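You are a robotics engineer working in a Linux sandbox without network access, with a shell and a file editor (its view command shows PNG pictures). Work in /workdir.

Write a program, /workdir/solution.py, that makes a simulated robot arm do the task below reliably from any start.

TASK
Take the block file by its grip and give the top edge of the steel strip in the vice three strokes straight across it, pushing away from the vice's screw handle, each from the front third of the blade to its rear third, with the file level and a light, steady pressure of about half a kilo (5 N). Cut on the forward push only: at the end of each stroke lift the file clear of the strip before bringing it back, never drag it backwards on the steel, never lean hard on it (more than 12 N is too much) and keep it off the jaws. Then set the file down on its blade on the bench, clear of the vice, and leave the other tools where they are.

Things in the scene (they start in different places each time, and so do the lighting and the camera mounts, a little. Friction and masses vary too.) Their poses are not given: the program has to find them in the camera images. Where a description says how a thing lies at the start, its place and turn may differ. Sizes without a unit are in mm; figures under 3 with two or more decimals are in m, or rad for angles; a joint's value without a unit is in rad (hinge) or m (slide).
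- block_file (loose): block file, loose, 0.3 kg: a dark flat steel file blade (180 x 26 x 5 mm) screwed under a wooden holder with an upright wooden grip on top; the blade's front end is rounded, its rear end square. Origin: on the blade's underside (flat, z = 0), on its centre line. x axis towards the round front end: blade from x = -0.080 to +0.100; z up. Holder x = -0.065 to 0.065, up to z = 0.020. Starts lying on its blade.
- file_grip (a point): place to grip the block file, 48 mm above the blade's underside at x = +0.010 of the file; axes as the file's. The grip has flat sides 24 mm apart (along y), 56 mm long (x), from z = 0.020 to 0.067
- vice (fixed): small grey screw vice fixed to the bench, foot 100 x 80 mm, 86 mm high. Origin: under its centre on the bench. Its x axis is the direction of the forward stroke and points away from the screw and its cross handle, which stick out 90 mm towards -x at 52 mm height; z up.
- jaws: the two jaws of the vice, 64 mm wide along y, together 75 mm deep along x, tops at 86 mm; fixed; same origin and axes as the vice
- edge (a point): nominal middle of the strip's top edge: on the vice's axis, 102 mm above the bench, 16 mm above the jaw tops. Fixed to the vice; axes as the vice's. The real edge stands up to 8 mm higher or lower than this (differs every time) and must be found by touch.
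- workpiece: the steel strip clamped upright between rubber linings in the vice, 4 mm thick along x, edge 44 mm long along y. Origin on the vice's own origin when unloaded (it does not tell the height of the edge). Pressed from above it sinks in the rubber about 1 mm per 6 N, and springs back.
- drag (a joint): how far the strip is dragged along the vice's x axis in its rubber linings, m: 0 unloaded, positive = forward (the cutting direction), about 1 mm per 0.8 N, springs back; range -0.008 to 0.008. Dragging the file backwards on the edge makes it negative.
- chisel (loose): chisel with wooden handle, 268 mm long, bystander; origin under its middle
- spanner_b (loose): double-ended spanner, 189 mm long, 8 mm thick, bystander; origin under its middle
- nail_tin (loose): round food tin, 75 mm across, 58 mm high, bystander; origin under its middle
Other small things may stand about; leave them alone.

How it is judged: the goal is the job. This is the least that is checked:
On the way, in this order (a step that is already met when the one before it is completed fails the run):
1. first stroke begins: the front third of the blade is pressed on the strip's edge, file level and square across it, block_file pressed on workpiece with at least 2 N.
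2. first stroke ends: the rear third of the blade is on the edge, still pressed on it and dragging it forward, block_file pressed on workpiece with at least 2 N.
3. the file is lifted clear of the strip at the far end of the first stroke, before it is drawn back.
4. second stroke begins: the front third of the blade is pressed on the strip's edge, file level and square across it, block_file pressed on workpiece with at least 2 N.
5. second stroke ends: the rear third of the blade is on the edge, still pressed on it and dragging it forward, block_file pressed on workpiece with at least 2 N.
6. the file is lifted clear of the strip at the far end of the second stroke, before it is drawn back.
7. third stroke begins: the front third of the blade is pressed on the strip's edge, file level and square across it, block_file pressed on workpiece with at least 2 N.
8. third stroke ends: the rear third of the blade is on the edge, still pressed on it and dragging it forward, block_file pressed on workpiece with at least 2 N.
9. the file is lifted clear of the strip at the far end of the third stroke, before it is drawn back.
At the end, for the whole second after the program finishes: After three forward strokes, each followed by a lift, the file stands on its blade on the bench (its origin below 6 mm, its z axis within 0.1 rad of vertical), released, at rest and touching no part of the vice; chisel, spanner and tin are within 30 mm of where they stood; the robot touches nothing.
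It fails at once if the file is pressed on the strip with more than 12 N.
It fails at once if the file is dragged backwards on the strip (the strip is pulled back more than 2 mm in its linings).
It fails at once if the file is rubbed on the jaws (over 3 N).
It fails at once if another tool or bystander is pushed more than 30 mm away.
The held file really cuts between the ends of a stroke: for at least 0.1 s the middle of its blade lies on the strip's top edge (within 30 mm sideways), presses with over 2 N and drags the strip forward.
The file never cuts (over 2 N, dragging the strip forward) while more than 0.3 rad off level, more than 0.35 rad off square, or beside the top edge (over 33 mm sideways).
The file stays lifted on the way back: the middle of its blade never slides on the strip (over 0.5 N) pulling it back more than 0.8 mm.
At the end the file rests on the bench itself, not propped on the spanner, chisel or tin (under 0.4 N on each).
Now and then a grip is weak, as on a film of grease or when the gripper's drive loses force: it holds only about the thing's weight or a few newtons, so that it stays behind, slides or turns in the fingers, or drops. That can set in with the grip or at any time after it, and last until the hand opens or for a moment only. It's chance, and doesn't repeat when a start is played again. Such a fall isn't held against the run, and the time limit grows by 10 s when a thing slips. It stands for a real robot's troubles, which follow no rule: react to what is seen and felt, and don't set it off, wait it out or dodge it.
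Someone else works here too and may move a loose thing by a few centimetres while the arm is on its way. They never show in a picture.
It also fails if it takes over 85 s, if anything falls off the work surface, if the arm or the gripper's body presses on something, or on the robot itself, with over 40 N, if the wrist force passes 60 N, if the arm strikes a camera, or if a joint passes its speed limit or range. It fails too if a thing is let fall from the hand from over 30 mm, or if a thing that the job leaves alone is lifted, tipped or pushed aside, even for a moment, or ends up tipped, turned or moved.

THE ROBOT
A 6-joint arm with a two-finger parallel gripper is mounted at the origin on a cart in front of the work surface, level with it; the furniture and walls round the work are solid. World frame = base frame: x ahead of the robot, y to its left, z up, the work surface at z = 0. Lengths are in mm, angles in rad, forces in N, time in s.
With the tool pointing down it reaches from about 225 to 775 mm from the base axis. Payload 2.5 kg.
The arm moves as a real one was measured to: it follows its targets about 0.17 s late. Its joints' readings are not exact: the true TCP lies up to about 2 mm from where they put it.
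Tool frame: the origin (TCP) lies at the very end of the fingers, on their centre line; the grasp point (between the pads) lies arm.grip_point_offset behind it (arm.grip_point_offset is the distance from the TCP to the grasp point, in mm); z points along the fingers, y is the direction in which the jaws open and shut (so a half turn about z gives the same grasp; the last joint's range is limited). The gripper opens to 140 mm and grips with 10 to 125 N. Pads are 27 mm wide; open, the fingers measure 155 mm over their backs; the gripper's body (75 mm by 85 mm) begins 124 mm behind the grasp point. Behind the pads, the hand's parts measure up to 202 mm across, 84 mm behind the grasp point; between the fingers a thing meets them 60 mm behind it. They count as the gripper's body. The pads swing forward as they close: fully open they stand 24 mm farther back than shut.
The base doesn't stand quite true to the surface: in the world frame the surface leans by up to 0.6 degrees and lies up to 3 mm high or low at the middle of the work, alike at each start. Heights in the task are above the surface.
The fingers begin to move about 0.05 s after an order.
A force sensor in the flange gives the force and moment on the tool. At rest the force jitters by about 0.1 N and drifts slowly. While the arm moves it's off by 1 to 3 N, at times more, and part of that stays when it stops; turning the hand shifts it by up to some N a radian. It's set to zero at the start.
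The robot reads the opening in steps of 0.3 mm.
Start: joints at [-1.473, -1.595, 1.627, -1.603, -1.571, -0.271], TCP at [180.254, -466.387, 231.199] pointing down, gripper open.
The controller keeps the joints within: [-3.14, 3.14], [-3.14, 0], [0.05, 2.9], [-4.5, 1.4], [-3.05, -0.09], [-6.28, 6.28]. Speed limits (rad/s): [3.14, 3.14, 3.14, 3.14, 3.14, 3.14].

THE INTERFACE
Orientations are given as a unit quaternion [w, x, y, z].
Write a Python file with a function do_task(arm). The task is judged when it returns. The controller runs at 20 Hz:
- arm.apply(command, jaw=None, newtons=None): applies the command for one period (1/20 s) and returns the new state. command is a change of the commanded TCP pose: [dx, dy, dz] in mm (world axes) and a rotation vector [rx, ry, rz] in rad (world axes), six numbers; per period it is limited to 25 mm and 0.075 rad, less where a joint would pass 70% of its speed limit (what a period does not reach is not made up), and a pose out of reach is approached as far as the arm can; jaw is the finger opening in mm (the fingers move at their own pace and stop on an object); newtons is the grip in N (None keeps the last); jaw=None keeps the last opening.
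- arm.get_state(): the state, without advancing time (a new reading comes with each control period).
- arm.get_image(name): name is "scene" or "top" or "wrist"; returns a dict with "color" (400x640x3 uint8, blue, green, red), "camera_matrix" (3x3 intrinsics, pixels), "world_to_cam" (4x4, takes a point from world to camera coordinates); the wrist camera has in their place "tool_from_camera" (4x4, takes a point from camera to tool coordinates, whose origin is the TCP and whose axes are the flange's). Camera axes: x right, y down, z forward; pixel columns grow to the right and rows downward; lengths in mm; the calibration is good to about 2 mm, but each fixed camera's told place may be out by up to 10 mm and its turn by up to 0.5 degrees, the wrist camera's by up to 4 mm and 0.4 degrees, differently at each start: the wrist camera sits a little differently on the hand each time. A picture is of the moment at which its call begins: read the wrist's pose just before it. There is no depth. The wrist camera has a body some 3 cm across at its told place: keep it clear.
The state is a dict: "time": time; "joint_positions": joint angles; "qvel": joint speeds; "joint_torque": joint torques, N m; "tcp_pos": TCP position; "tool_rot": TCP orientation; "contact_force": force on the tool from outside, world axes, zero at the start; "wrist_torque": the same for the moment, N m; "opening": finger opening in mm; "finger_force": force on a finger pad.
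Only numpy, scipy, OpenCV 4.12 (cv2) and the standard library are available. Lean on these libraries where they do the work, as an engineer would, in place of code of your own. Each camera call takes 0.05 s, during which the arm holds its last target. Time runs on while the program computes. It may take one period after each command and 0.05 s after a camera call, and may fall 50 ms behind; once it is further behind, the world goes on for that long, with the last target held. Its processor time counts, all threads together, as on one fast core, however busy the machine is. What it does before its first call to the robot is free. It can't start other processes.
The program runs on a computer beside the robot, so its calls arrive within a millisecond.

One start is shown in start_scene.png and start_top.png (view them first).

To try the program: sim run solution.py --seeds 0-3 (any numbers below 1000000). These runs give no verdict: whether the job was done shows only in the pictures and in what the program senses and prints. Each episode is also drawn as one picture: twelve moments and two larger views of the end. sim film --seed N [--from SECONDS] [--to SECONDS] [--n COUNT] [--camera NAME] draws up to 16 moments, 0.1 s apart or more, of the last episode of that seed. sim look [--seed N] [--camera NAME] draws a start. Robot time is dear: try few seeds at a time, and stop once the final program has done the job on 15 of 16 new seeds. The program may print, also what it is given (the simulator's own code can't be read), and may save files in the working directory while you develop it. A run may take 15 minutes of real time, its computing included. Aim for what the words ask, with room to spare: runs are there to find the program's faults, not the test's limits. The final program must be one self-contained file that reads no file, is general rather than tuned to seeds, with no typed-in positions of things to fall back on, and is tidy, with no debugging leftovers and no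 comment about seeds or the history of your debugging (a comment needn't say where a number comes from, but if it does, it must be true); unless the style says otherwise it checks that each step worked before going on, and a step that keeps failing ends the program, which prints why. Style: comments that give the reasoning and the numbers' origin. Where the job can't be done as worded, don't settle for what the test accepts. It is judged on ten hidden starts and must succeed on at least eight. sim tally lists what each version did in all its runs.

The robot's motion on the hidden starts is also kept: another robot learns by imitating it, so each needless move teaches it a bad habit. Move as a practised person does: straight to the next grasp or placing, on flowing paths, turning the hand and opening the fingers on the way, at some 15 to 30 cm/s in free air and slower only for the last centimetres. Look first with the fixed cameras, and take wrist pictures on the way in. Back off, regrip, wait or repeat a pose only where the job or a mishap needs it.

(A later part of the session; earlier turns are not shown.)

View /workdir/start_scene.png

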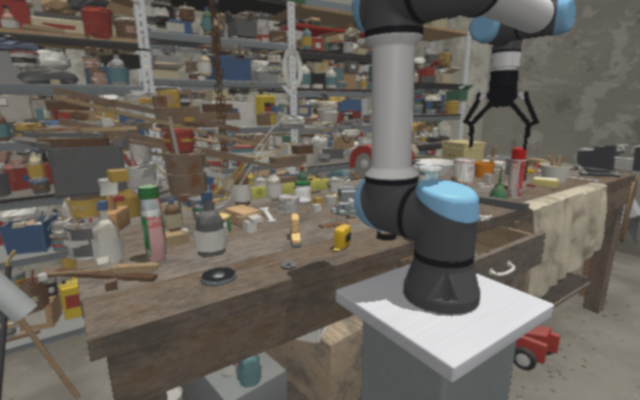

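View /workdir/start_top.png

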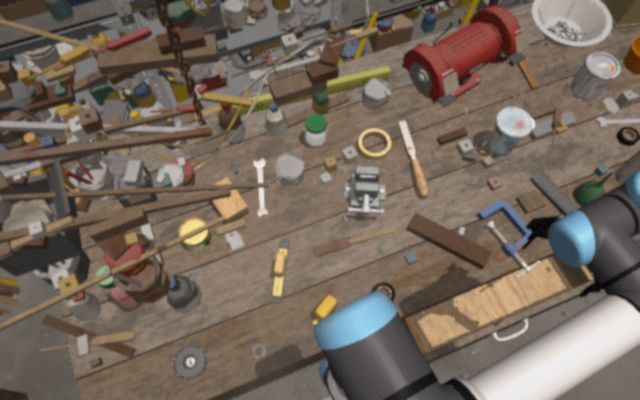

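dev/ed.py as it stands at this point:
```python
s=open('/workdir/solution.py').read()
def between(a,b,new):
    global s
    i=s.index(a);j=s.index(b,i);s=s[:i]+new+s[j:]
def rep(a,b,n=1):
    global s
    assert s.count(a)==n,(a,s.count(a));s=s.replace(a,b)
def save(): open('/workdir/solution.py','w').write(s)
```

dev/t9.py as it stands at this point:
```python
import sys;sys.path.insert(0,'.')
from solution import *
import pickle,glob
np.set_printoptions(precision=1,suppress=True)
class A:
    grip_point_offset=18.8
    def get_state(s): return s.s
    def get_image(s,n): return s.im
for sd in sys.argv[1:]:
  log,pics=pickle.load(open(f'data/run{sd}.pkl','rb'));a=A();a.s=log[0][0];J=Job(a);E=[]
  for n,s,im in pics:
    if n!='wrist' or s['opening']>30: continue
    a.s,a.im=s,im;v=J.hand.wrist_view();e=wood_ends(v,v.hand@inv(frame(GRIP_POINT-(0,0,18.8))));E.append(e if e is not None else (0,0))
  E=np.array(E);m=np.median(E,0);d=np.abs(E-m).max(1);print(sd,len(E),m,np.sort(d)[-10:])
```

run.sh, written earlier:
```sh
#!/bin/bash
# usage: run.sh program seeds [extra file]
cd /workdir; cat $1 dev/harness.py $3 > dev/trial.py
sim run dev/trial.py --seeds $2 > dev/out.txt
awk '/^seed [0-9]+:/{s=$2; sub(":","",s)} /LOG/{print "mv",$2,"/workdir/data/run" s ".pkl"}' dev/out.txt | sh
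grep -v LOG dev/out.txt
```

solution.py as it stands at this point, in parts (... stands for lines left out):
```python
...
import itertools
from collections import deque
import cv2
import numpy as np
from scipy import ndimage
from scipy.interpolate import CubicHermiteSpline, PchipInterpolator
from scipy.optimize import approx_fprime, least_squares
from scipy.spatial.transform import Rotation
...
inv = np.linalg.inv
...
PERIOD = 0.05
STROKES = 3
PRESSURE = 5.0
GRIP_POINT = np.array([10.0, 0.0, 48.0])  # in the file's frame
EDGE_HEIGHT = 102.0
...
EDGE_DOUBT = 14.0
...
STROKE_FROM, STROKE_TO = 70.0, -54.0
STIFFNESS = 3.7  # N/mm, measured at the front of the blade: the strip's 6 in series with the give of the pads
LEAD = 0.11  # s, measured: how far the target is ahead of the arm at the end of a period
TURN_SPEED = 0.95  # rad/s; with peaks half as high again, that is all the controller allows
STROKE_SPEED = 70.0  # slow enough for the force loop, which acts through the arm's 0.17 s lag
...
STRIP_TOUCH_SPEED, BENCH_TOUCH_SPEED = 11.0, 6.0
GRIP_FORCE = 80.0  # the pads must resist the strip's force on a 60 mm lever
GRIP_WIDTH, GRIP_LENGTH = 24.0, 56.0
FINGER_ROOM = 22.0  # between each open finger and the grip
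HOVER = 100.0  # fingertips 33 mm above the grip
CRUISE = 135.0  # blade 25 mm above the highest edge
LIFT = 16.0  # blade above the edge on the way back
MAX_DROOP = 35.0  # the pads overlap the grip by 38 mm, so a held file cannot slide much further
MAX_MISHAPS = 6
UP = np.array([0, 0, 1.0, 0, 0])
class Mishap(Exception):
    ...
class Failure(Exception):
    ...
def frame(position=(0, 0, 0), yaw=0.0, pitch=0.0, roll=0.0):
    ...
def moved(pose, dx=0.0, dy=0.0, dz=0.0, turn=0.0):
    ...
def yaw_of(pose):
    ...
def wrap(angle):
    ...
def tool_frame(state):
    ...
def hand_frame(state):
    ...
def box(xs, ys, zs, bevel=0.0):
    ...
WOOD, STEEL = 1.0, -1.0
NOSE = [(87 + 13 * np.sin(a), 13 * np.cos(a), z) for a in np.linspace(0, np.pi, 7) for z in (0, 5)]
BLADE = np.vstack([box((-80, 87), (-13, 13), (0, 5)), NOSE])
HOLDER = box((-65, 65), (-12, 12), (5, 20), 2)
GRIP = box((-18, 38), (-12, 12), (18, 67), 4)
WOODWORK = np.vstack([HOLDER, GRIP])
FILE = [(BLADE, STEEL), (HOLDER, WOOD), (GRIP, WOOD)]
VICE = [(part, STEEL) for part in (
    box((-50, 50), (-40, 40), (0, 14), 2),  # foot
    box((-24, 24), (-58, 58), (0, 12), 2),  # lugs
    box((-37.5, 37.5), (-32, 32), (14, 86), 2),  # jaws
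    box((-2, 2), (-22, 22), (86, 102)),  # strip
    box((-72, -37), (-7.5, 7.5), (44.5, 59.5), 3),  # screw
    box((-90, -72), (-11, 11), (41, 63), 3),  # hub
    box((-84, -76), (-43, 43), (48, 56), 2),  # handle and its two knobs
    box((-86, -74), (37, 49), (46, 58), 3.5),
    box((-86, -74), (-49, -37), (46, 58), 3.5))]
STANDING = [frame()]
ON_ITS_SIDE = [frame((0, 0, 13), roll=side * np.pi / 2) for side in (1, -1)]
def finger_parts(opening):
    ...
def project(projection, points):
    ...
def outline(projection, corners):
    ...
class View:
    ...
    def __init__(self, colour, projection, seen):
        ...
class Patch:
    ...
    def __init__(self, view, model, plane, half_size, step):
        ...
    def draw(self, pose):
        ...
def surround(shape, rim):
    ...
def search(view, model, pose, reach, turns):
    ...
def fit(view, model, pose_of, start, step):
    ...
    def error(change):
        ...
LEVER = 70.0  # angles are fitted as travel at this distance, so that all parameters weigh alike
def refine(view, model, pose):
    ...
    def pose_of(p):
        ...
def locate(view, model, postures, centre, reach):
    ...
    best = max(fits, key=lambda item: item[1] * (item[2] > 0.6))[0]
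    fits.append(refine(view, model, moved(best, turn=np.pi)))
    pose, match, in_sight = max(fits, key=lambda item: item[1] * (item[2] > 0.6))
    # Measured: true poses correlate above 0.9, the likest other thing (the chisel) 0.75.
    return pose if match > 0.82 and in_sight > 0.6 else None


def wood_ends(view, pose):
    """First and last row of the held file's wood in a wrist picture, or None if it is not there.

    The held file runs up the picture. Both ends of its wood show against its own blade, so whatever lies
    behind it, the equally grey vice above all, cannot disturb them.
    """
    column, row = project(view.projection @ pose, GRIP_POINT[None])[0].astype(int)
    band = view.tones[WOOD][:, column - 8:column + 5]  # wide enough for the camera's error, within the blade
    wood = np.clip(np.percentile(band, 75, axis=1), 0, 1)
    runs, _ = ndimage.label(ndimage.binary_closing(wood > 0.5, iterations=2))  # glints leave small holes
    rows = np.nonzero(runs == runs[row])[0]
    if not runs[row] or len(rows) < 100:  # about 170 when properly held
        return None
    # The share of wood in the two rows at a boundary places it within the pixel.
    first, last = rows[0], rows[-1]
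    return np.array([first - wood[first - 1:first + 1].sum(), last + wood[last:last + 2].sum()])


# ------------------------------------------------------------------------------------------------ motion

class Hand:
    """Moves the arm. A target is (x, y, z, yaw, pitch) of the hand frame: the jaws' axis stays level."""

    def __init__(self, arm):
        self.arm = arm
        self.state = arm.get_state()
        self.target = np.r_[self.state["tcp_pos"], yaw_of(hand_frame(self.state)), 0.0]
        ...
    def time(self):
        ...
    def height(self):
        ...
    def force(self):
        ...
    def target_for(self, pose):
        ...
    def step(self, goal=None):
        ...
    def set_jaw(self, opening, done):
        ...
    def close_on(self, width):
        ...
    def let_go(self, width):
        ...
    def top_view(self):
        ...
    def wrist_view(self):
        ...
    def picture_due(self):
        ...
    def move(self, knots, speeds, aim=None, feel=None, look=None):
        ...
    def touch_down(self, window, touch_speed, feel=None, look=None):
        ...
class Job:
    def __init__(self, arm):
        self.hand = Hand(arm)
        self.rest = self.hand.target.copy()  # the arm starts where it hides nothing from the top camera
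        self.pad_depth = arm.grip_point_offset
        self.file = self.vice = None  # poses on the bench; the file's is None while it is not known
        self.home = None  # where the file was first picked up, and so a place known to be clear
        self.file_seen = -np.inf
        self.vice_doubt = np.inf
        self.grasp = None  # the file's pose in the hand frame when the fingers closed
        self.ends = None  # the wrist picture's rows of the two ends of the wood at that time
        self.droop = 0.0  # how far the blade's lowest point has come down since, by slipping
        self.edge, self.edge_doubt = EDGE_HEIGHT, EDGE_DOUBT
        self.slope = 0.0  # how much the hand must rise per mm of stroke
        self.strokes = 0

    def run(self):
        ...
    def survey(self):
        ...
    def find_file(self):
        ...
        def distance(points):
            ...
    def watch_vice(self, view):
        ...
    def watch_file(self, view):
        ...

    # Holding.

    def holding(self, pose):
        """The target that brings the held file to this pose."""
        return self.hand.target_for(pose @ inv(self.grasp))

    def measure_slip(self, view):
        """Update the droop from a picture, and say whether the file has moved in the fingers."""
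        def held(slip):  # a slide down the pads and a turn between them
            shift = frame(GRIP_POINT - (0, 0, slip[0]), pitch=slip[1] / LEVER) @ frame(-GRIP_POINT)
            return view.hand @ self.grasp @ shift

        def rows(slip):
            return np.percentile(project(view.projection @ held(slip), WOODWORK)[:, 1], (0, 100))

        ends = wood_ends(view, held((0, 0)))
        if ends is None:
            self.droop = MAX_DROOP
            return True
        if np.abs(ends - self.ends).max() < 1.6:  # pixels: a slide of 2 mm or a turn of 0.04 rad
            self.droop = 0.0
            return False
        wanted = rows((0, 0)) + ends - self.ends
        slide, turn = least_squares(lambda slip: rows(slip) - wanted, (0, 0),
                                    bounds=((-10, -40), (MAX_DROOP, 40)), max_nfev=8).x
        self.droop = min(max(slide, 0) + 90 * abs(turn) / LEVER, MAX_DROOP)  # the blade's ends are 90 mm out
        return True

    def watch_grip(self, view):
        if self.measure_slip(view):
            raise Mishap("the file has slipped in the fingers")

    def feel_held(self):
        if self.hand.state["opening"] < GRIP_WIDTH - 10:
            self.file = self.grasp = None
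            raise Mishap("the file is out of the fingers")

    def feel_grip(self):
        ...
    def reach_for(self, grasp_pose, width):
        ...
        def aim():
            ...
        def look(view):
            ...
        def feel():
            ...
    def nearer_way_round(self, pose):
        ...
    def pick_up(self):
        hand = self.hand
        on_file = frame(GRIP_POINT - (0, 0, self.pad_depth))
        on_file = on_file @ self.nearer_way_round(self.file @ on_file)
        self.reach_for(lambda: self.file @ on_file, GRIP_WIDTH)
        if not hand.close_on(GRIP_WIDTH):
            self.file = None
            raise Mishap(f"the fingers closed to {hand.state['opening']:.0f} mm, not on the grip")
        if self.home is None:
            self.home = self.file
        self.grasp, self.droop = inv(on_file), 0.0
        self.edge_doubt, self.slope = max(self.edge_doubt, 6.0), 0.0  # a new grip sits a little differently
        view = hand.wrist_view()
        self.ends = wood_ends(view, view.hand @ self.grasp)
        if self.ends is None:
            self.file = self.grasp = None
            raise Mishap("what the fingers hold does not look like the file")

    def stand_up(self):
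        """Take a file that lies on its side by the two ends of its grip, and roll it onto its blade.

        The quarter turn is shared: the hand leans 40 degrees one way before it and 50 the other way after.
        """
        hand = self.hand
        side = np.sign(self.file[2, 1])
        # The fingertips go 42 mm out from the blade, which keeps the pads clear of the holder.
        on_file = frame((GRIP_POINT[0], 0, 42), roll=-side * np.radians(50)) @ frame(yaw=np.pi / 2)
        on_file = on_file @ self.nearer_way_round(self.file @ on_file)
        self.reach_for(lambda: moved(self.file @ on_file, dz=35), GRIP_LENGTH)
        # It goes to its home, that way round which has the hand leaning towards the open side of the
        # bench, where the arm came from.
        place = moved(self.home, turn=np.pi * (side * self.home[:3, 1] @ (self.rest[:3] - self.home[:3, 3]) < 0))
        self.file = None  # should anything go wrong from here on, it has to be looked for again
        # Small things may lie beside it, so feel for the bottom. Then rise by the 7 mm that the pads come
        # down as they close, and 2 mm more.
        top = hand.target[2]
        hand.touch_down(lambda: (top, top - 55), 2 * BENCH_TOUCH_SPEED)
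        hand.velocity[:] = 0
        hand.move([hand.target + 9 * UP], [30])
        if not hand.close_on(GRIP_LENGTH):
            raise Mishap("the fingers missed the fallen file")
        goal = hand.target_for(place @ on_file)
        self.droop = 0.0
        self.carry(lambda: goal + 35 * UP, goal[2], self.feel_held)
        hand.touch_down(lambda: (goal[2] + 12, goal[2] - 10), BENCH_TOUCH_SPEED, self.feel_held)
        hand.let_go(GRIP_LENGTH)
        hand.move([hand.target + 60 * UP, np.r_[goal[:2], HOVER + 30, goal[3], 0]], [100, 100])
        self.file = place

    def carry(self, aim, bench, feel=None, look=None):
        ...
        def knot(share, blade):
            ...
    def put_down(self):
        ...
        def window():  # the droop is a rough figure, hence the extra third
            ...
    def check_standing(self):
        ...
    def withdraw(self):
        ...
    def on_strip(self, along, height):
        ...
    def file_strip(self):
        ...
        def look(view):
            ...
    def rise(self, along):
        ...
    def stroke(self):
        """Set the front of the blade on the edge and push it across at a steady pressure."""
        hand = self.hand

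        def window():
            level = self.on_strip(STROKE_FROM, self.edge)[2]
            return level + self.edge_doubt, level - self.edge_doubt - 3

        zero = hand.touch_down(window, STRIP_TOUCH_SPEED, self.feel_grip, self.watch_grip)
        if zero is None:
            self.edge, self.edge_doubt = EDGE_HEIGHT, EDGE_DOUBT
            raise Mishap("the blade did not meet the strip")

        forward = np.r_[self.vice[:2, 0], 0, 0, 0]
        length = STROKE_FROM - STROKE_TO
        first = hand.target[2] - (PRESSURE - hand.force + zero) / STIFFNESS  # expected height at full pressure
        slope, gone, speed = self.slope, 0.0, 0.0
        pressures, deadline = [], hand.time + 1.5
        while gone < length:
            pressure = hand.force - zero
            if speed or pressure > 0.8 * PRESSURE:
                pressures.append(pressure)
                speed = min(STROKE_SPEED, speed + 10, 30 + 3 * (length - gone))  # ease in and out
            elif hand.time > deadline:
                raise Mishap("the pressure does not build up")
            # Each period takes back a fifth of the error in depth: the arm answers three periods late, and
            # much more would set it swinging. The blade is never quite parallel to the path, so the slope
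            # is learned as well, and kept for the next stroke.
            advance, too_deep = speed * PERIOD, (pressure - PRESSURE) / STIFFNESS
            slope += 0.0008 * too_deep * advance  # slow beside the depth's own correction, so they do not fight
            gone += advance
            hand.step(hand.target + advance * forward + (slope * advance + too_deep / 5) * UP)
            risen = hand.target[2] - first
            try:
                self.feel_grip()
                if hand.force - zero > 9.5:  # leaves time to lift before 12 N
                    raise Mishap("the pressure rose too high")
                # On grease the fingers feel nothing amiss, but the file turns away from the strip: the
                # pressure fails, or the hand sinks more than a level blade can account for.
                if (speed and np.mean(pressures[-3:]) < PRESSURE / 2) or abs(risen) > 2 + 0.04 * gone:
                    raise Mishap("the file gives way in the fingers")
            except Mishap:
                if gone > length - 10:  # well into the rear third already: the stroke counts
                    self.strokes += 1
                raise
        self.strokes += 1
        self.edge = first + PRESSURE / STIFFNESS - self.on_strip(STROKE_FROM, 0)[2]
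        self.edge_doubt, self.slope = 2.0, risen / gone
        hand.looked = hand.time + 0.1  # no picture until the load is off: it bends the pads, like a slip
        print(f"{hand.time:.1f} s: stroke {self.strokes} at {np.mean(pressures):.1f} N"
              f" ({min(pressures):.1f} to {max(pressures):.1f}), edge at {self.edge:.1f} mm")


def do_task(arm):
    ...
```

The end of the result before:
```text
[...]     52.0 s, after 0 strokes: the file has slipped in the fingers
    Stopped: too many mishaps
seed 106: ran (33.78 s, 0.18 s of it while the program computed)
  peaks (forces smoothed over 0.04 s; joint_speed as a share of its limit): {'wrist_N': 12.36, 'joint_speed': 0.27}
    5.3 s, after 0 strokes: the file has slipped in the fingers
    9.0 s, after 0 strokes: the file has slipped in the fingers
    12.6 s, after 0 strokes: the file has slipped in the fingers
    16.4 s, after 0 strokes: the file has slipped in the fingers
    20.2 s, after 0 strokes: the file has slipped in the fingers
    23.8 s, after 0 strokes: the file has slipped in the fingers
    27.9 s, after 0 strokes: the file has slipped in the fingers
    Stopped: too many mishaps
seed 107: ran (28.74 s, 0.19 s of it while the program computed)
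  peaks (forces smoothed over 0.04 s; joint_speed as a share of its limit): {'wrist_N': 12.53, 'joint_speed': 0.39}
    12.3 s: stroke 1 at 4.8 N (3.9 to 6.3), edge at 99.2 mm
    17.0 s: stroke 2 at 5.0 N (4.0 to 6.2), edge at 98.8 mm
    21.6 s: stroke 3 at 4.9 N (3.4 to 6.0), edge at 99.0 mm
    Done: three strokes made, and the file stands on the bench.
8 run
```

```bash
cd /workdir; cat > dev/f.py <<'E'
MAX_MISHAPS=0
E
for s in 103 105 106; do dev/run.sh solution.py $s dev/f.py | grep after; done; python3 - <<'E'
import sys;sys.path.insert(0,'.')
from solution import *
import pickle
np.set_printoptions(precision=1,suppress=True)
class A:
    grip_point_offset=18.8
    def get_state(s): return s.s
    def get_image(s,n): return s.im
out=[]
for sd in (103,105,106):
  log,pics=pickle.load(open(f'data/run{sd}.pkl','rb'));a=A();a.s=log[0][0];J=Job(a);R=[]
  for n,s,im in pics:
    if n!='wrist' or s['opening']>30: continue
    a.s,a.im=s,im;v=J.hand.wrist_view();e=wood_ends(v,v.hand@inv(frame(GRIP_POINT-(0,0,18.8))));R.append((e,im['color'],v,s['time']))
  print(sd,[(round(r[3],1),r[0].round(1).tolist()) for r in R])
  k=np.argsort([-np.abs(r[0]-R[0][0]).max() for r in R])[:2]
  for i in (0,*k):
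    e,im,v,t=R[i];out.append(cv2.resize(np.vstack([x[80:350,290:390] for x in(im,cv2.cvtColor((v.tones[WOOD]*120+128).astype(np.uint8),cv2.COLOR_GRAY2BGR))]),None,fx=2.1,fy=2.1))
cv2.imwrite('pics/b.png',np.hstack(out))
E
```

View /workdir/pics/b.png

```text
    6.5 s, after 0 strokes: the file has slipped in the fingers
    7.1 s, after 0 strokes: the file has slipped in the fingers
    5.3 s, after 0 strokes: the file has slipped in the fingers
103 [(4.9, [152.0, 323.3]), (5.4, [151.6, 323.4]), (5.9, [151.5, 323.3]), (6.4, [151.6, 330.9]), (6.9, [151.7, 323.3]), (7.4, [151.7, 323.2]), (7.9, [151.5, 323.4]), (8.2, [151.6, 323.3]), (8.5, [151.6, 323.4]), (8.8, [151.6, 323.4]), (9.1, [151.5, 323.4]), (9.4, [151.6, 323.3])]
105 [(4.7, [151.2, 315.3]), (5.2, [151.2, 315.2]), (5.7, [151.3, 315.3]), (6.2, [151.0, 315.0]), (6.7, [151.0, 315.0]), (7.1, [151.0, 313.0]), (7.4, [151.0, 313.0]), (7.9, [151.0, 315.0]), (8.4, [151.0, 315.0]), (8.9, [151.1, 315.4]), (9.4, [151.2, 315.2]), (9.7, [151.3, 315.2]), (10.0, [151.2, 315.3]), (10.3, [151.2, 315.6]), (10.6, [151.2, 315.3]), (10.9, [151.3, 315.6])]
106 [(4.7, [151.2, 355.1]), (5.2, [151.2, 350.1]), (5.6, [151.3, 354.1]), (5.9, [151.2, 354.8]), (6.2, [151.2, 353.0]), (6.5, [151.2, 354.0]), (6.8, [151.2, 355.9]), (7.1, [151.2, 354.0]), (7.4, [151.2, 355.0])]
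```

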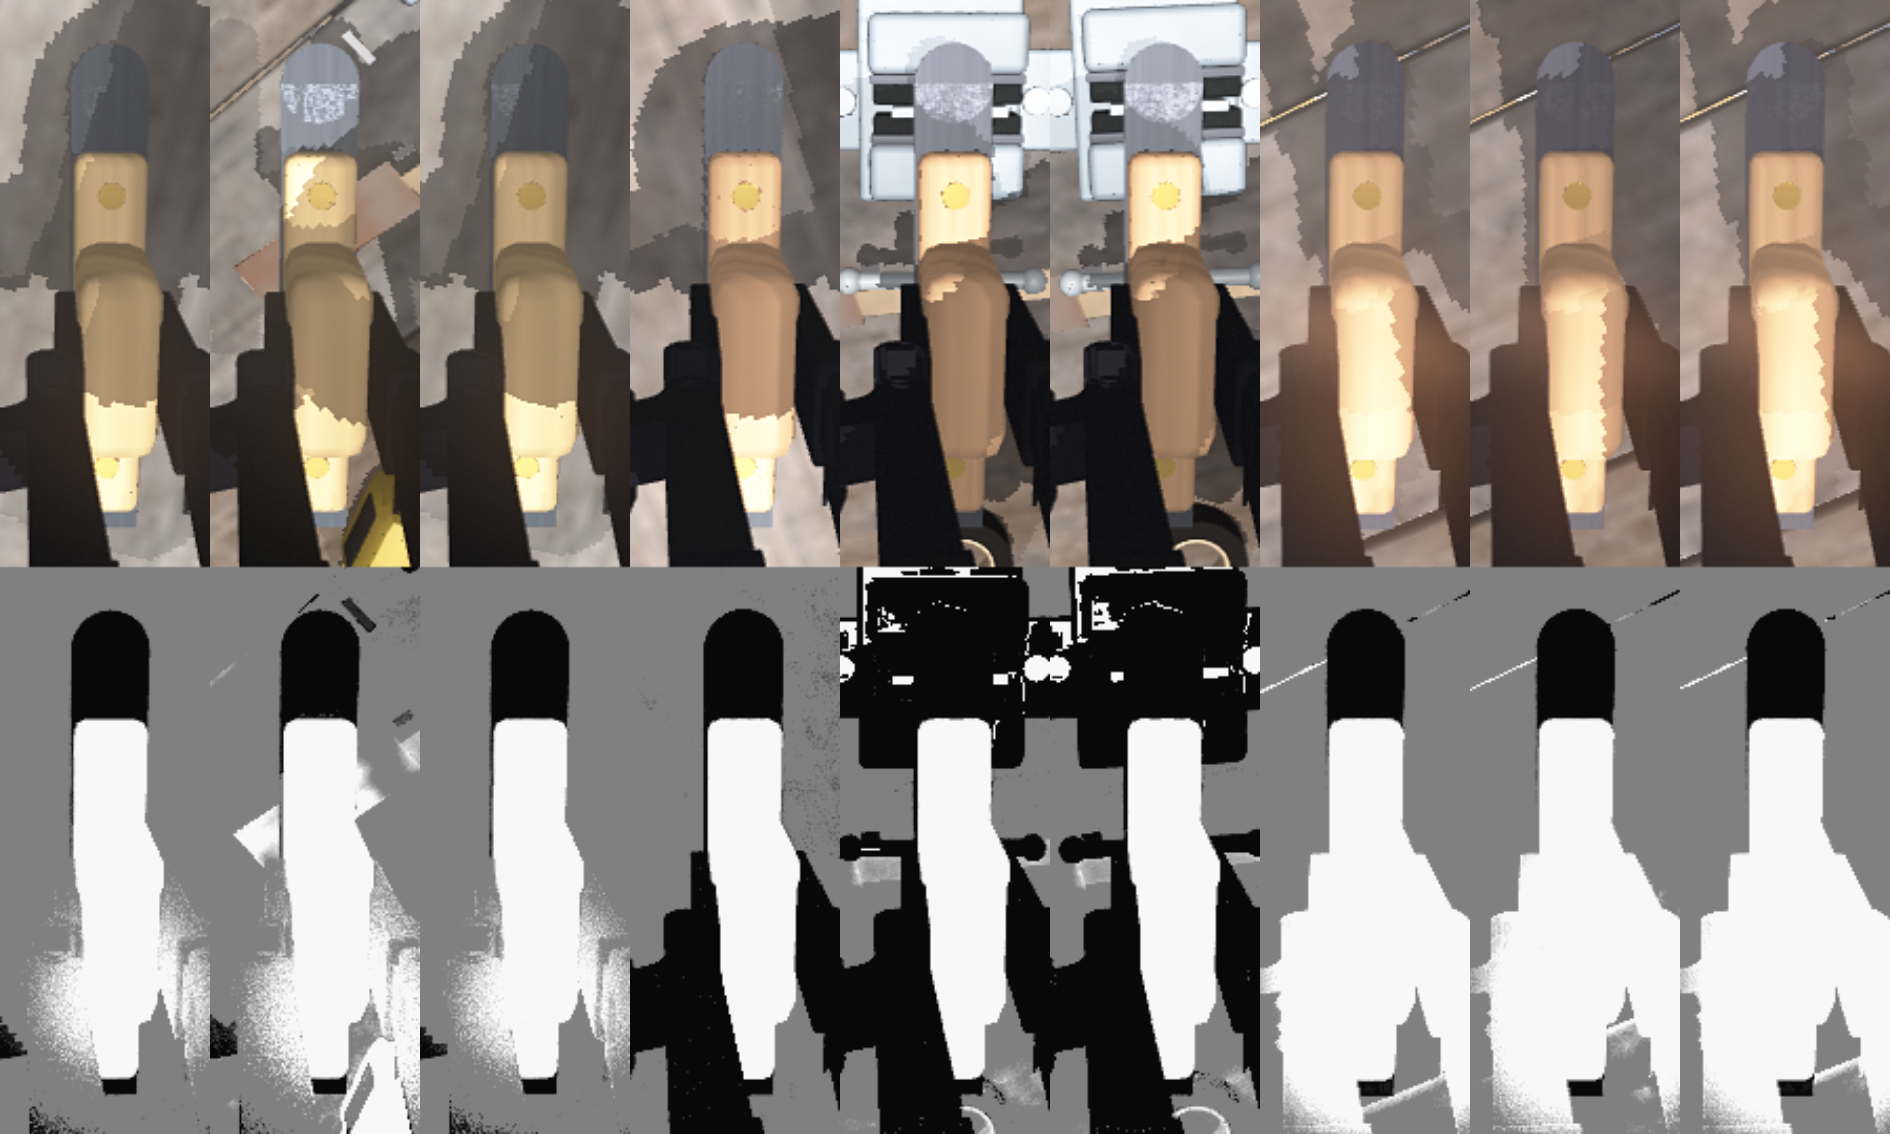

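```bash
cd /workdir; python3 - <<'E'
import sys;sys.path.insert(0,'dev')
from ed import *
between("def wood_ends","\n\n# ------------------------------------------------------------------------------------------------ motion",'''def wood_ends(view, pose, expected, reach):
    """Rows of the two ends of the held file's wood, nearest to those expected; NaN for one not in reach.

    The held file runs up the wrist picture. Both ends of its wood show against its own blade, so whatever
    lies behind it, the equally grey vice above all, cannot disturb them. Only a sharp step from wood to
    steel, several pixels wide, counts: a finger's slanting edge or the glow of lit wood makes none.
    """
    column = int(project(view.projection @ pose, GRIP_POINT[None])[0, 0])
    band = view.tones[WOOD][:, column - 18:column + 19]  # the holder is some 34 pixels wide
    above, below = band[:-2], band[2:]
    rows = np.arange(1, len(band) - 1)
    ends = []
    for inner, outer, row in ((below, above, expected[0]), (above, below, expected[1])):
        width = np.sum((inner > 0.7) & (inner - outer > 1.1), axis=1)
        steps, count = ndimage.label(width >= 5)
        found = [np.average(rows[steps == k], weights=width[steps == k]) for k in range(1, count + 1)]
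        ends.append(min((r for r in found if abs(r - row) < reach), key=lambda r: abs(r - row), default=np.nan))
    return np.array(ends)
''')
between("    def measure_slip","    def feel_held",'''    def wood_rows(self, view, slip=(0, 0)):
        """Where the model puts the ends of the wood after a slide down the pads and a turn between them."""
        shift = frame(GRIP_POINT - (0, 0, slip[0]), pitch=slip[1] / LEVER) @ frame(-GRIP_POINT)
        rows = project(view.projection @ view.hand @ self.grasp @ shift, WOODWORK)[:, 1]
        return np.array([rows.min(), rows.max()])

    def measure_slip(self, view):
        """Update the droop from how far the ends of the wood have moved in the picture."""
        shift = wood_ends(view, view.hand @ self.grasp, self.ends, 50) - self.ends
        if np.isnan(shift).all():
            return
        shift = np.nan_to_num(shift)
        self.droop = 0.0
        if np.abs(shift).max() > 1.6:  # pixels: a slide of 2 mm or a turn of 0.04 rad
            wanted = self.wood_rows(view) + shift
            slide, turn = least_squares(lambda slip: self.wood_rows(view, slip) - wanted, (0, 0),
                                        bounds=((-10, -40), (MAX_DROOP, 40)), max_nfev=8).x
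            self.droop = min(abs(slide) + 90 * abs(turn) / LEVER, MAX_DROOP)  # the blade's ends are 90 mm out

    def watch_grip(self, view):
        self.measure_slip(view)
        # A third slip that only the camera notices is more likely a trick of the light. From then on
        # it is left to the finger force and the pressure on the strip to tell.
        if self.droop and self.slips_seen < 2:
            self.slips_seen += 1
            raise Mishap("the file has slipped in the fingers")

''')
between("        self.ends = wood_ends(view, view.hand @ self.grasp)\n","\n    def stand_up",'''        # The camera's error and that of the grasp put the ends up to some 10 pixels off the model's.
        self.ends = wood_ends(view, view.hand @ self.grasp, self.wood_rows(view), 12)
''')
rep("        self.edge, self.edge_doubt = EDGE_HEIGHT, EDGE_DOUBT\n        self.slope","        self.slips_seen = 0\n        self.edge, self.edge_doubt = EDGE_HEIGHT, EDGE_DOUBT\n        self.slope")
save()
E
cat > dev/t9.py <<'E'
import sys;sys.path.insert(0,'.')
from solution import *
import pickle,glob
np.set_printoptions(precision=1,suppress=True,linewidth=200)
class A:
    grip_point_offset=18.8
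    def get_state(s): return s.s
    def get_image(s,n): return s.im
for f in sorted(glob.glob('data/run*.pkl')):
  log,pics=pickle.load(open(f,'rb'));a=A();a.s=log[0][0];J=Job(a);D=[];N=0;refs=[];J.ends=None;ev=[]
  T=np.array([l[0]['time'] for l in log]);O=np.array([l[0]['opening'] for l in log]);last=0
  for n,s,im in pics:
    if (O[(T>=last)&(T<=s['time'])]>26).any(): J.ends=None
    last=s['time']
    if n!='wrist' or not 18<s['opening']<26: continue
    a.s,a.im=s,im;v=J.hand.wrist_view()
    if J.ends is None:
        c=[]
        for yaw in (0,np.pi):
            J.grasp=inv(frame(GRIP_POINT-(0,0,18.8),yaw=yaw));r=J.wood_rows(v);e=wood_ends(v,v.hand@J.grasp,r,12);c.append((np.isnan(e).sum(),yaw,e,J.grasp,e-r))
        _,_,J.ends,J.grasp,off=min(c,key=lambda x:x[0]);refs.append(off)
    d=wood_ends(v,v.hand@J.grasp,J.ends,50)-J.ends;N+=np.isnan(d).sum();m=np.abs(np.nan_to_num(d)).max();D.append(m)
    if m>1.6: J.measure_slip(v);ev.append((round(s['time'],1),round(float(J.droop))))
  D=np.array(D);print(f[8:-4],len(D),'nan',N,'quiet max %.1f'%D[D<=1.6].max(),'ref off',refs[0],len(refs),ev[:9])
E
python3 dev/t9.py
```

```text
0 45 nan 0 quiet max 0.8 ref off [ 1.1 -1.4] 1 []
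1 58 nan 0 quiet max 0.4 ref off [ 1.3 -1.4] 7 [(6.2, 7), (7.0, 7), (7.7, 7), (8.3, 7), (8.9, 7), (9.5, 7), (10.1, 7)]
10 37 nan 0 quiet max 0.3 ref off [ 1.  -2.6] 2 []
103 12 nan 0 quiet max 0.0 ref off [ 1.4 -1.9] 1 []
105 16 nan 0 quiet max 0.4 ref off [ 1.  -1.4] 1 []
106 9 nan 0 quiet max 0.2 ref off [ 0.9 -0.9] 1 []
11 34 nan 0 quiet max 0.1 ref off [ 2.8 -1.4] 1 []
12 62 nan 0 quiet max 0.3 ref off [ 0.8 -0.4] 2 [(11.1, 12), (11.4, 12), (11.9, 12), (12.4, 12), (12.8, 12), (13.1, 12), (13.4, 12), (13.7, 12), (14.0, 12)]
13 36 nan 0 quiet max 0.2 ref off [ 0.6 -1.4] 1 []
14 42 nan 0 quiet max 0.1 ref off [ 1.5 -1.4] 2 []
15 36 nan 0 quiet max 0.2 ref off [ 0.7 -0.4] 1 []
18 29 nan 0 quiet max 0.1 ref off [ 0.  -1.1] 1 []
19 38 nan 0 quiet max 0.0 ref off [ 1.7 -1.4] 1 []
2 38 nan 0 quiet max 0.2 ref off [ 1.8 -1.4] 1 []
21 31 nan 0 quiet max 0.5 ref off [ 2.3 -0.4] 1 []
29 36 nan 0 quiet max 0.4 ref off [ 1.7 -0.2] 1 []
3 44 nan 0 quiet max 0.5 ref off [ 1.8 -0.4] 7 [(38.7, 8)]
36 42 nan 0 quiet max 0.5 ref off [ 2.7 -1.8] 1 []
4 34 nan 0 quiet max 0.5 ref off [ 2.4 -2.9] 1 []
40 39 nan 0 quiet max 0.1 ref off [ 2.7 -2.4] 1 []
5 40 nan 2 quiet max 0.3 ref off [ 1.4 -2.9] 3 []
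6 42 nan 0 quiet max 0.2 ref off [ 0.8 -0.4] 2 []
7 7 nan 0 quiet max 0.4 ref off [ 0.6 -1.6] 1 []
8 15 nan 0 quiet max 0.3 ref off [ 1.4 -0.9] 1 []
9 47 nan 0 quiet max 0.6 ref off [ 1.9 -1.1] 1 []
```

```bash
cd /workdir; awk 'length>120' solution.py; sim run solution.py --seeds 200-207 | grep -v -E 'printed'
```

```text
seed 200: ran (28.65 s, 0.2 s of it while the program computed)
  peaks (forces smoothed over 0.04 s; joint_speed as a share of its limit): {'wrist_N': 9.82, 'joint_speed': 0.29}
    12.2 s: stroke 1 at 4.9 N (4.0 to 6.7), edge at 96.6 mm
    16.8 s: stroke 2 at 4.9 N (4.0 to 6.4), edge at 96.8 mm
    21.9 s: stroke 3 at 5.0 N (4.0 to 6.2), edge at 96.7 mm
    Done: three strokes made, and the file stands on the bench.
seed 201: ran (28.32 s, 0.28 s of it while the program computed)
  peaks (forces smoothed over 0.04 s; joint_speed as a share of its limit): {'wrist_N': 8.12, 'joint_speed': 0.28}
    11.6 s: stroke 1 at 5.0 N (4.0 to 6.4), edge at 110.0 mm
    16.6 s: stroke 2 at 5.0 N (4.0 to 6.4), edge at 110.0 mm
    21.7 s: stroke 3 at 5.0 N (3.9 to 6.2), edge at 110.0 mm
    Done: three strokes made, and the file stands on the bench.
seed 202: ran (29.82 s, 0.22 s of it while the program computed)
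  peaks (forces smoothed over 0.04 s; joint_speed as a share of its limit): {'wrist_N': 9.81, 'joint_speed': 0.35}
    12.6 s: stroke 1 at 4.8 N (3.8 to 5.5), edge at 99.6 mm
    17.7 s: stroke 2 at 5.0 N (4.1 to 6.1), edge at 99.6 mm
    22.7 s: stroke 3 at 5.0 N (3.9 to 6.2), edge at 99.4 mm
    Done: three strokes made, and the file stands on the bench.
seed 203: ran (27.61 s, 0.21 s of it while the program computed)
  peaks (forces smoothed over 0.04 s; joint_speed as a share of its limit): {'wrist_N': 7.15, 'joint_speed': 0.26}; upsets: ['block_file was moved 23 mm at 3.0 s']
    11.5 s: stroke 1 at 5.1 N (3.9 to 6.2), edge at 106.8 mm
    16.1 s: stroke 2 at 4.9 N (3.2 to 6.1), edge at 106.9 mm
    21.2 s: stroke 3 at 5.0 N (3.8 to 5.9), edge at 106.9 mm
    Done: three strokes made, and the file stands on the bench.
seed 204: ran (26.84 s, 0.19 s of it while the program computed)
  peaks (forces smoothed over 0.04 s; joint_speed as a share of its limit): {'wrist_N': 17.58, 'joint_speed': 0.29}
    10.6 s: stroke 1 at 4.9 N (4.0 to 6.1), edge at 111.1 mm
    15.3 s: stroke 2 at 5.0 N (3.9 to 6.3), edge at 110.8 mm
    20.3 s: stroke 3 at 5.0 N (4.0 to 6.1), edge at 110.8 mm
    Done: three strokes made, and the file stands on the bench.
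seed 205: ran (33.33 s, 0.18 s of it while the program computed)
  peaks (forces smoothed over 0.04 s; joint_speed as a share of its limit): {'wrist_N': 14.86, 'joint_speed': 0.3}; upsets: ['block_file was moved 21 mm at 2.7 s']
    5.4 s, after 0 strokes: the file has slipped in the fingers
    16.0 s: stroke 1 at 4.9 N (3.2 to 6.4), edge at 102.1 mm
    21.0 s: stroke 2 at 5.0 N (3.8 to 6.5), edge at 102.0 mm
    26.0 s: stroke 3 at 5.0 N (3.8 to 5.8), edge at 102.1 mm
    Done: three strokes made, and the file stands on the bench.
seed 206: ran (30.49 s, 0.19 s of it while the program computed)
  peaks (forces smoothed over 0.04 s; joint_speed as a share of its limit): {'wrist_N': 7.85, 'joint_speed': 0.37}; upsets: ['block_file was moved 22 mm at 2.7 s']
    12.7 s: stroke 1 at 4.8 N (3.5 to 6.2), edge at 106.3 mm
    17.7 s: stroke 2 at 5.0 N (3.9 to 6.2), edge at 106.3 mm
    22.8 s: stroke 3 at 5.0 N (4.0 to 6.1), edge at 106.3 mm
    Done: three strokes made, and the file stands on the bench.
seed 207: ran (27.49 s, 0.19 s of it while the program computed)
  peaks (forces smoothed over 0.04 s; joint_speed as a share of its limit): {'wrist_N': 8.91, 'joint_speed': 0.27}; upsets: ['block_file was moved 16 mm at 2.1 s']
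    11.3 s: stroke 1 at 4.9 N (3.9 to 5.8), edge at 106.3 mm
    16.3 s: stroke 2 at 4.9 N (3.8 to 5.8), edge at 106.3 mm
    20.9 s: stroke 3 at 4.9 N (3.5 to 6.6), edge at 106.4 mm
    Done: three strokes made, and the file stands on the bench.
seed 200 drawn, picture: /workdir/pics/film_101_200.png
seed 201 drawn, picture: /workdir/pics/film_101_201.png
seed 202 drawn, picture: /workdir/pics/film_101_202.png
seed 203 drawn, picture: /workdir/pics/film_101_203.png
seed 204 drawn, picture: /workdir/pics/film_101_204.png
seed 205 drawn, picture: /workdir/pics/film_101_205.png
seed 206 drawn, picture: /workdir/pics/film_101_206.png
seed 207 drawn, picture: /workdir/pics/film_101_207.png
8 run
```

```bash
cd /workdir; sim run solution.py --seeds 208-215 | grep -v -E 'printed'; sim film --seed 205 --from 4.7 --to 7.5 --n 8 --camera wrist; python3 - <<'E'
import cv2,glob,numpy as np
t=[cv2.resize(cv2.imread(sorted(glob.glob(f'pics/film_*_{s}.png'))[-1])[675:,:600],(480,360)) for s in range(200,216)]
for s,x in zip(range(200,216),t): cv2.putText(x,str(s),(400,25),0,.8,(0,255,255),2)
cv2.imwrite('pics/b.png',np.vstack([np.hstack(t[i:i+4]) for i in range(0,16,4)]))
E
cp $(ls -t pics/part_*205.png | head -1) pics/c.png
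```

View /workdir/pics/b.png

View /workdir/pics/c.png

```text
seed 208: ran (30.74 s, 0.19 s of it while the program computed)
  peaks (forces smoothed over 0.04 s; joint_speed as a share of its limit): {'wrist_N': 7.91, 'joint_speed': 0.35}
    13.1 s: stroke 1 at 4.7 N (3.8 to 5.5), edge at 101.1 mm
    18.1 s: stroke 2 at 5.0 N (3.5 to 6.2), edge at 101.0 mm
    23.1 s: stroke 3 at 5.0 N (3.7 to 6.5), edge at 101.1 mm
    Done: three strokes made, and the file stands on the bench.
seed 209: ran (30.14 s, 0.19 s of it while the program computed)
  peaks (forces smoothed over 0.04 s; joint_speed as a share of its limit): {'wrist_N': 11.09, 'joint_speed': 0.31}
    13.2 s: stroke 1 at 5.0 N (4.1 to 6.3), edge at 97.5 mm
    17.8 s: stroke 2 at 4.9 N (3.6 to 6.7), edge at 97.6 mm
    22.8 s: stroke 3 at 5.0 N (4.1 to 6.2), edge at 97.5 mm
    Done: three strokes made, and the file stands on the bench.
seed 210: ran (30.39 s, 0.19 s of it while the program computed)
  peaks (forces smoothed over 0.04 s; joint_speed as a share of its limit): {'wrist_N': 12.36, 'joint_speed': 0.33}; upsets: ['block_file was moved 23 mm at 2.8 s']
    13.0 s: stroke 1 at 4.9 N (4.2 to 5.9), edge at 109.6 mm
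    17.7 s: stroke 2 at 5.0 N (3.9 to 6.4), edge at 109.3 mm
    22.7 s: stroke 3 at 5.0 N (4.1 to 5.8), edge at 109.3 mm
    Done: three strokes made, and the file stands on the bench.
seed 211: ran (32.79 s, 0.19 s of it while the program computed)
  peaks (forces smoothed over 0.04 s; joint_speed as a share of its limit): {'wrist_N': 8.95, 'joint_speed': 0.3}; upsets: ['block_file was moved 22 mm at 3.0 s']
    5.3 s, after 0 strokes: the grip has gone weak
    16.2 s: stroke 1 at 4.8 N (3.8 to 5.9), edge at 97.7 mm
    20.8 s: stroke 2 at 4.9 N (3.5 to 6.1), edge at 97.9 mm
    25.5 s: stroke 3 at 5.0 N (3.6 to 6.1), edge at 97.5 mm
    Done: three strokes made, and the file stands on the bench.
seed 212: ran (29.05 s, 0.2 s of it while the program computed)
  peaks (forces smoothed over 0.04 s; joint_speed as a share of its limit): {'wrist_N': 9.42, 'joint_speed': 0.28}
    12.3 s: stroke 1 at 4.9 N (4.1 to 5.6), edge at 99.6 mm
    17.3 s: stroke 2 at 5.0 N (4.0 to 6.3), edge at 99.6 mm
    22.3 s: stroke 3 at 5.0 N (4.1 to 6.0), edge at 99.6 mm
    Done: three strokes made, and the file stands on the bench.
seed 213: ran (30.48 s, 0.18 s of it while the program computed)
  peaks (forces smoothed over 0.04 s; joint_speed as a share of its limit): {'wrist_N': 8.7, 'joint_speed': 0.53}
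    13.3 s: stroke 1 at 5.0 N (4.1 to 6.0), edge at 100.3 mm
    18.4 s: stroke 2 at 4.9 N (4.0 to 6.0), edge at 100.2 mm
    23.4 s: stroke 3 at 5.0 N (4.2 to 6.4), edge at 100.3 mm
    Done: three strokes made, and the file stands on the bench.
seed 214: ran (29.35 s, 0.2 s of it while the program computed)
  peaks (forces smoothed over 0.04 s; joint_speed as a share of its limit): {'wrist_N': 7.49, 'joint_speed': 0.29}; upsets: ['block_file was moved 24 mm at 2.7 s']
    12.6 s: stroke 1 at 5.0 N (4.1 to 5.9), edge at 103.0 mm
    17.6 s: stroke 2 at 5.0 N (3.9 to 5.8), edge at 103.0 mm
    22.6 s: stroke 3 at 5.0 N (3.9 to 6.1), edge at 102.9 mm
    Done: three strokes made, and the file stands on the bench.
seed 215: ran (28.04 s, 0.19 s of it while the program computed)
  peaks (forces smoothed over 0.04 s; joint_speed as a share of its limit): {'wrist_N': 9.87, 'joint_speed': 0.24}; upsets: ['block_file was moved 25 mm at 2.2 s']
    11.2 s: stroke 1 at 5.0 N (4.2 to 6.1), edge at 110.0 mm
    16.2 s: stroke 2 at 4.9 N (3.6 to 5.9), edge at 110.1 mm
    21.2 s: stroke 3 at 5.0 N (3.7 to 6.7), edge at 110.0 mm
    Done: three strokes made, and the file stands on the bench.
seed 208 drawn, picture: /workdir/pics/film_109_208.png
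seed 209 drawn, picture: /workdir/pics/film_109_209.png
seed 210 drawn, picture: /workdir/pics/film_109_210.png
seed 211 drawn, picture: /workdir/pics/film_109_211.png
seed 212 drawn, picture: /workdir/pics/film_109_212.png
seed 213 drawn, picture: /workdir/pics/film_109_213.png
seed 214 drawn, picture: /workdir/pics/film_109_214.png
seed 215 drawn, picture: /workdir/pics/film_109_215.png
8 run
picture: /workdir/pics/part_2_205.png
```

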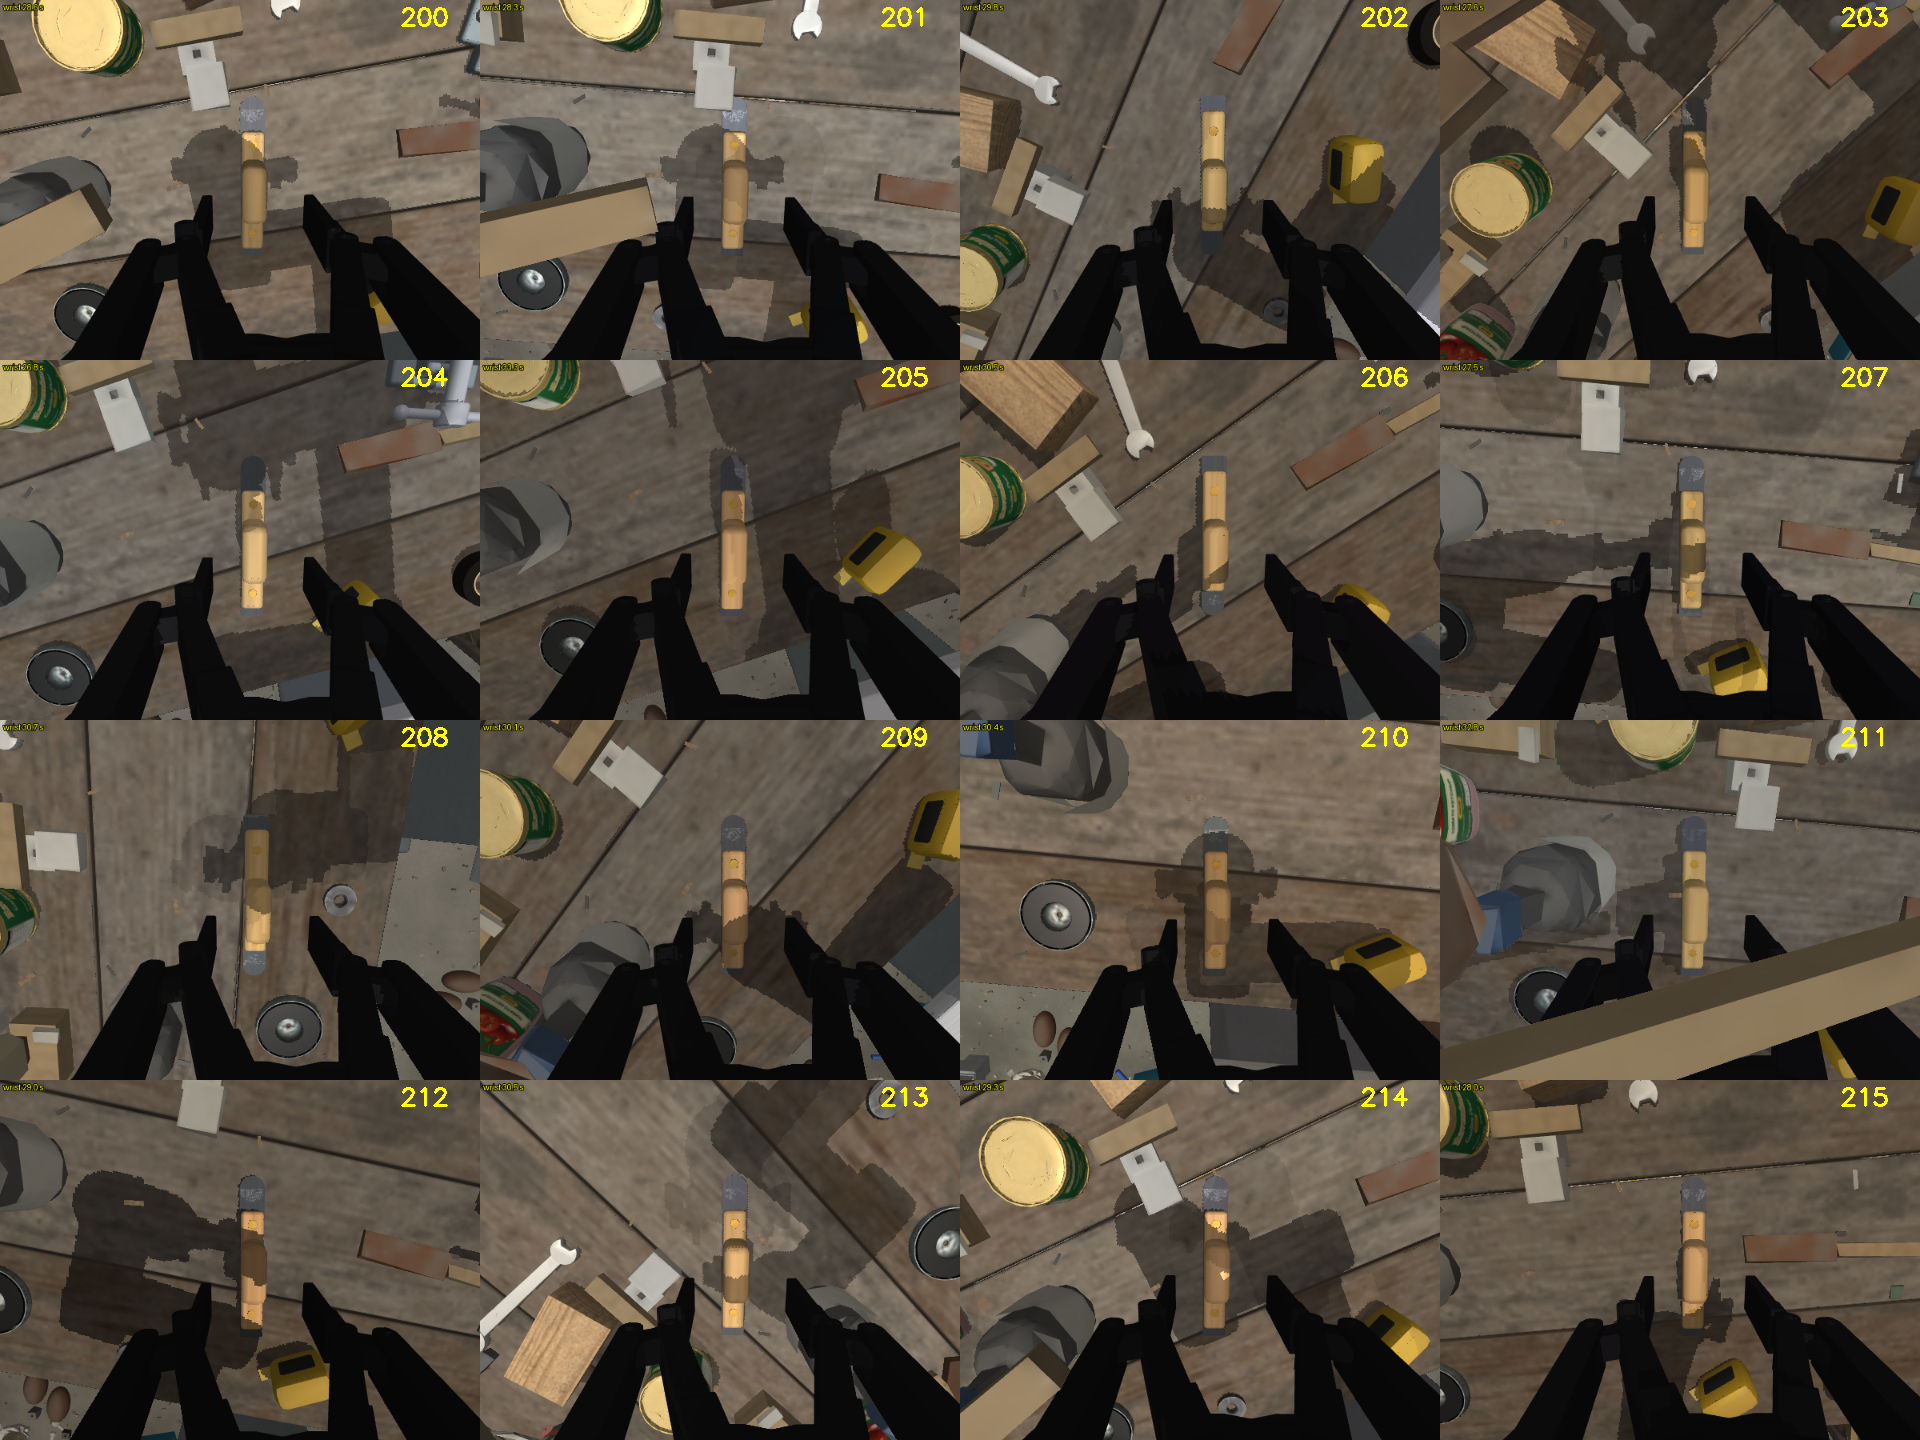

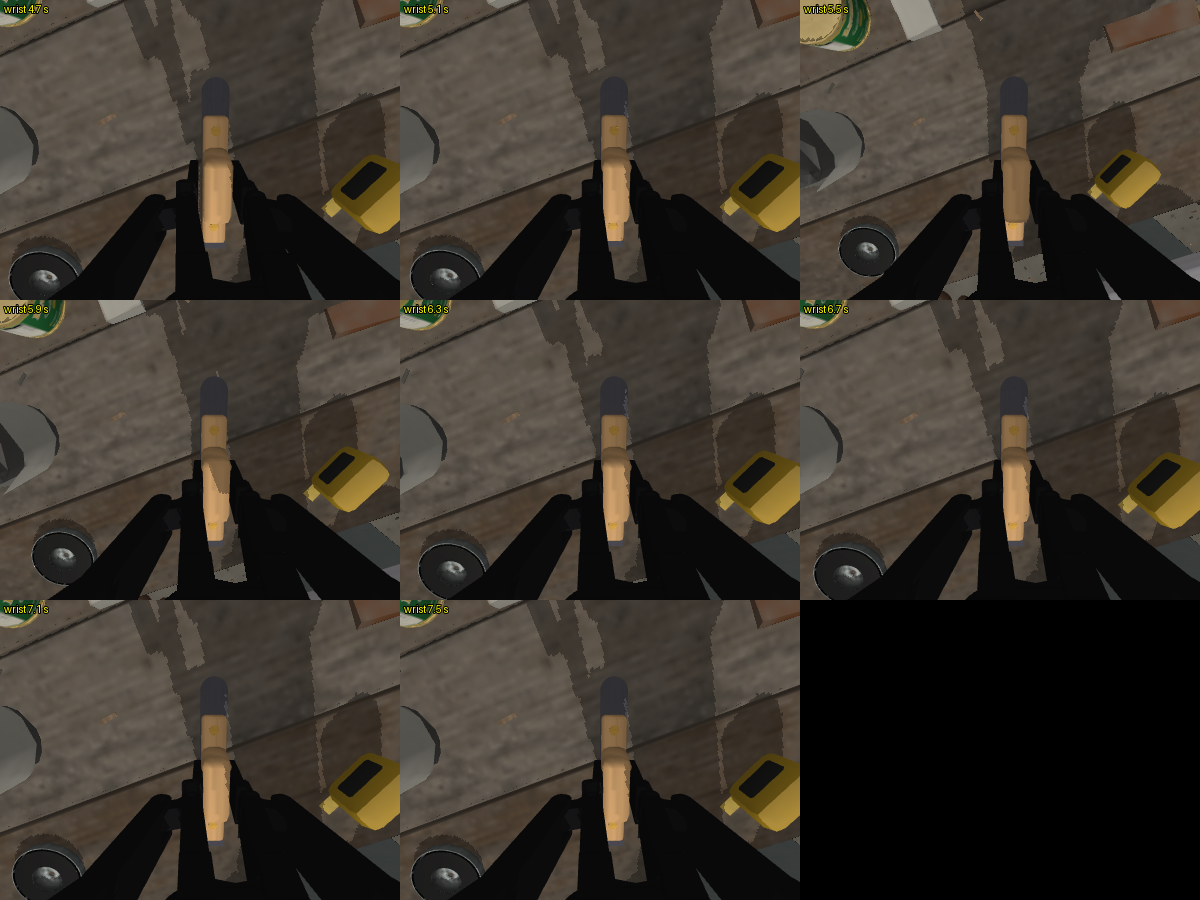

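```bash
cd /workdir; sim tally solution.py | tail -25; grep -n -i -E 'seed|debug|open\(|pickle' solution.py; wc -l solution.py
```

```text
versions 1-11: 36 runs
version 12, dev/trial.py: 1 runs, on seeds 6; peak wrist force 48 N, highest fall 77 mm, largest shift of a thing to be left alone 0 mm
version 13, dev/trial.py: 1 runs, on seeds 7; peak wrist force 10 N, highest fall 45 mm, largest shift of a thing to be left alone 0 mm
version 14, dev/trial.py: 1 runs, on seeds 10; peak wrist force 13 N, highest fall 8 mm, largest shift of a thing to be left alone 0 mm
version 15, dev/trial.py: 1 runs, on seeds 11; peak wrist force 11 N, highest fall 0 mm, largest shift of a thing to be left alone 0 mm
version 16, dev/w.py: 32 runs, on seeds 13-44; peak wrist force 0 N, highest fall 0 mm, largest shift of a thing to be left alone 0 mm
version 17, dev/trial.py: 7 runs, on seeds 13,15,19,21,29,36,40; peak wrist force 13 N, highest fall 0 mm, largest shift of a thing to be left alone 0 mm
version 18, dev/trial.py: 1 runs, on seeds 6; peak wrist force 9 N, highest fall 88 mm, largest shift of a thing to be left alone 0 mm
version 19, dev/trial.py: 1 runs, on seeds 14; peak wrist force 12 N, highest fall 65 mm, largest shift of a thing to be left alone 0 mm
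version 20, dev/trial.py: 1 runs, on seeds 18; peak wrist force 9 N, highest fall 22 mm, largest shift of a thing to be left alone 0 mm
version 21, solution.py: 8 runs, on seeds 100-107; peak wrist force 13 N, highest fall 0 mm, largest shift of a thing to be left alone 0 mm
version 22, dev/trial.py: 3 runs, on seeds 103,105-106; peak wrist force 9 N, highest fall 0 mm, largest shift of a thing to be left alone 0 mm
version 23, solution.py as it stands: 16 runs, on seeds 200-215; peak wrist force 18 N, highest fall 0 mm, largest shift of a thing to be left alone 0 mm
803 solution.py
```

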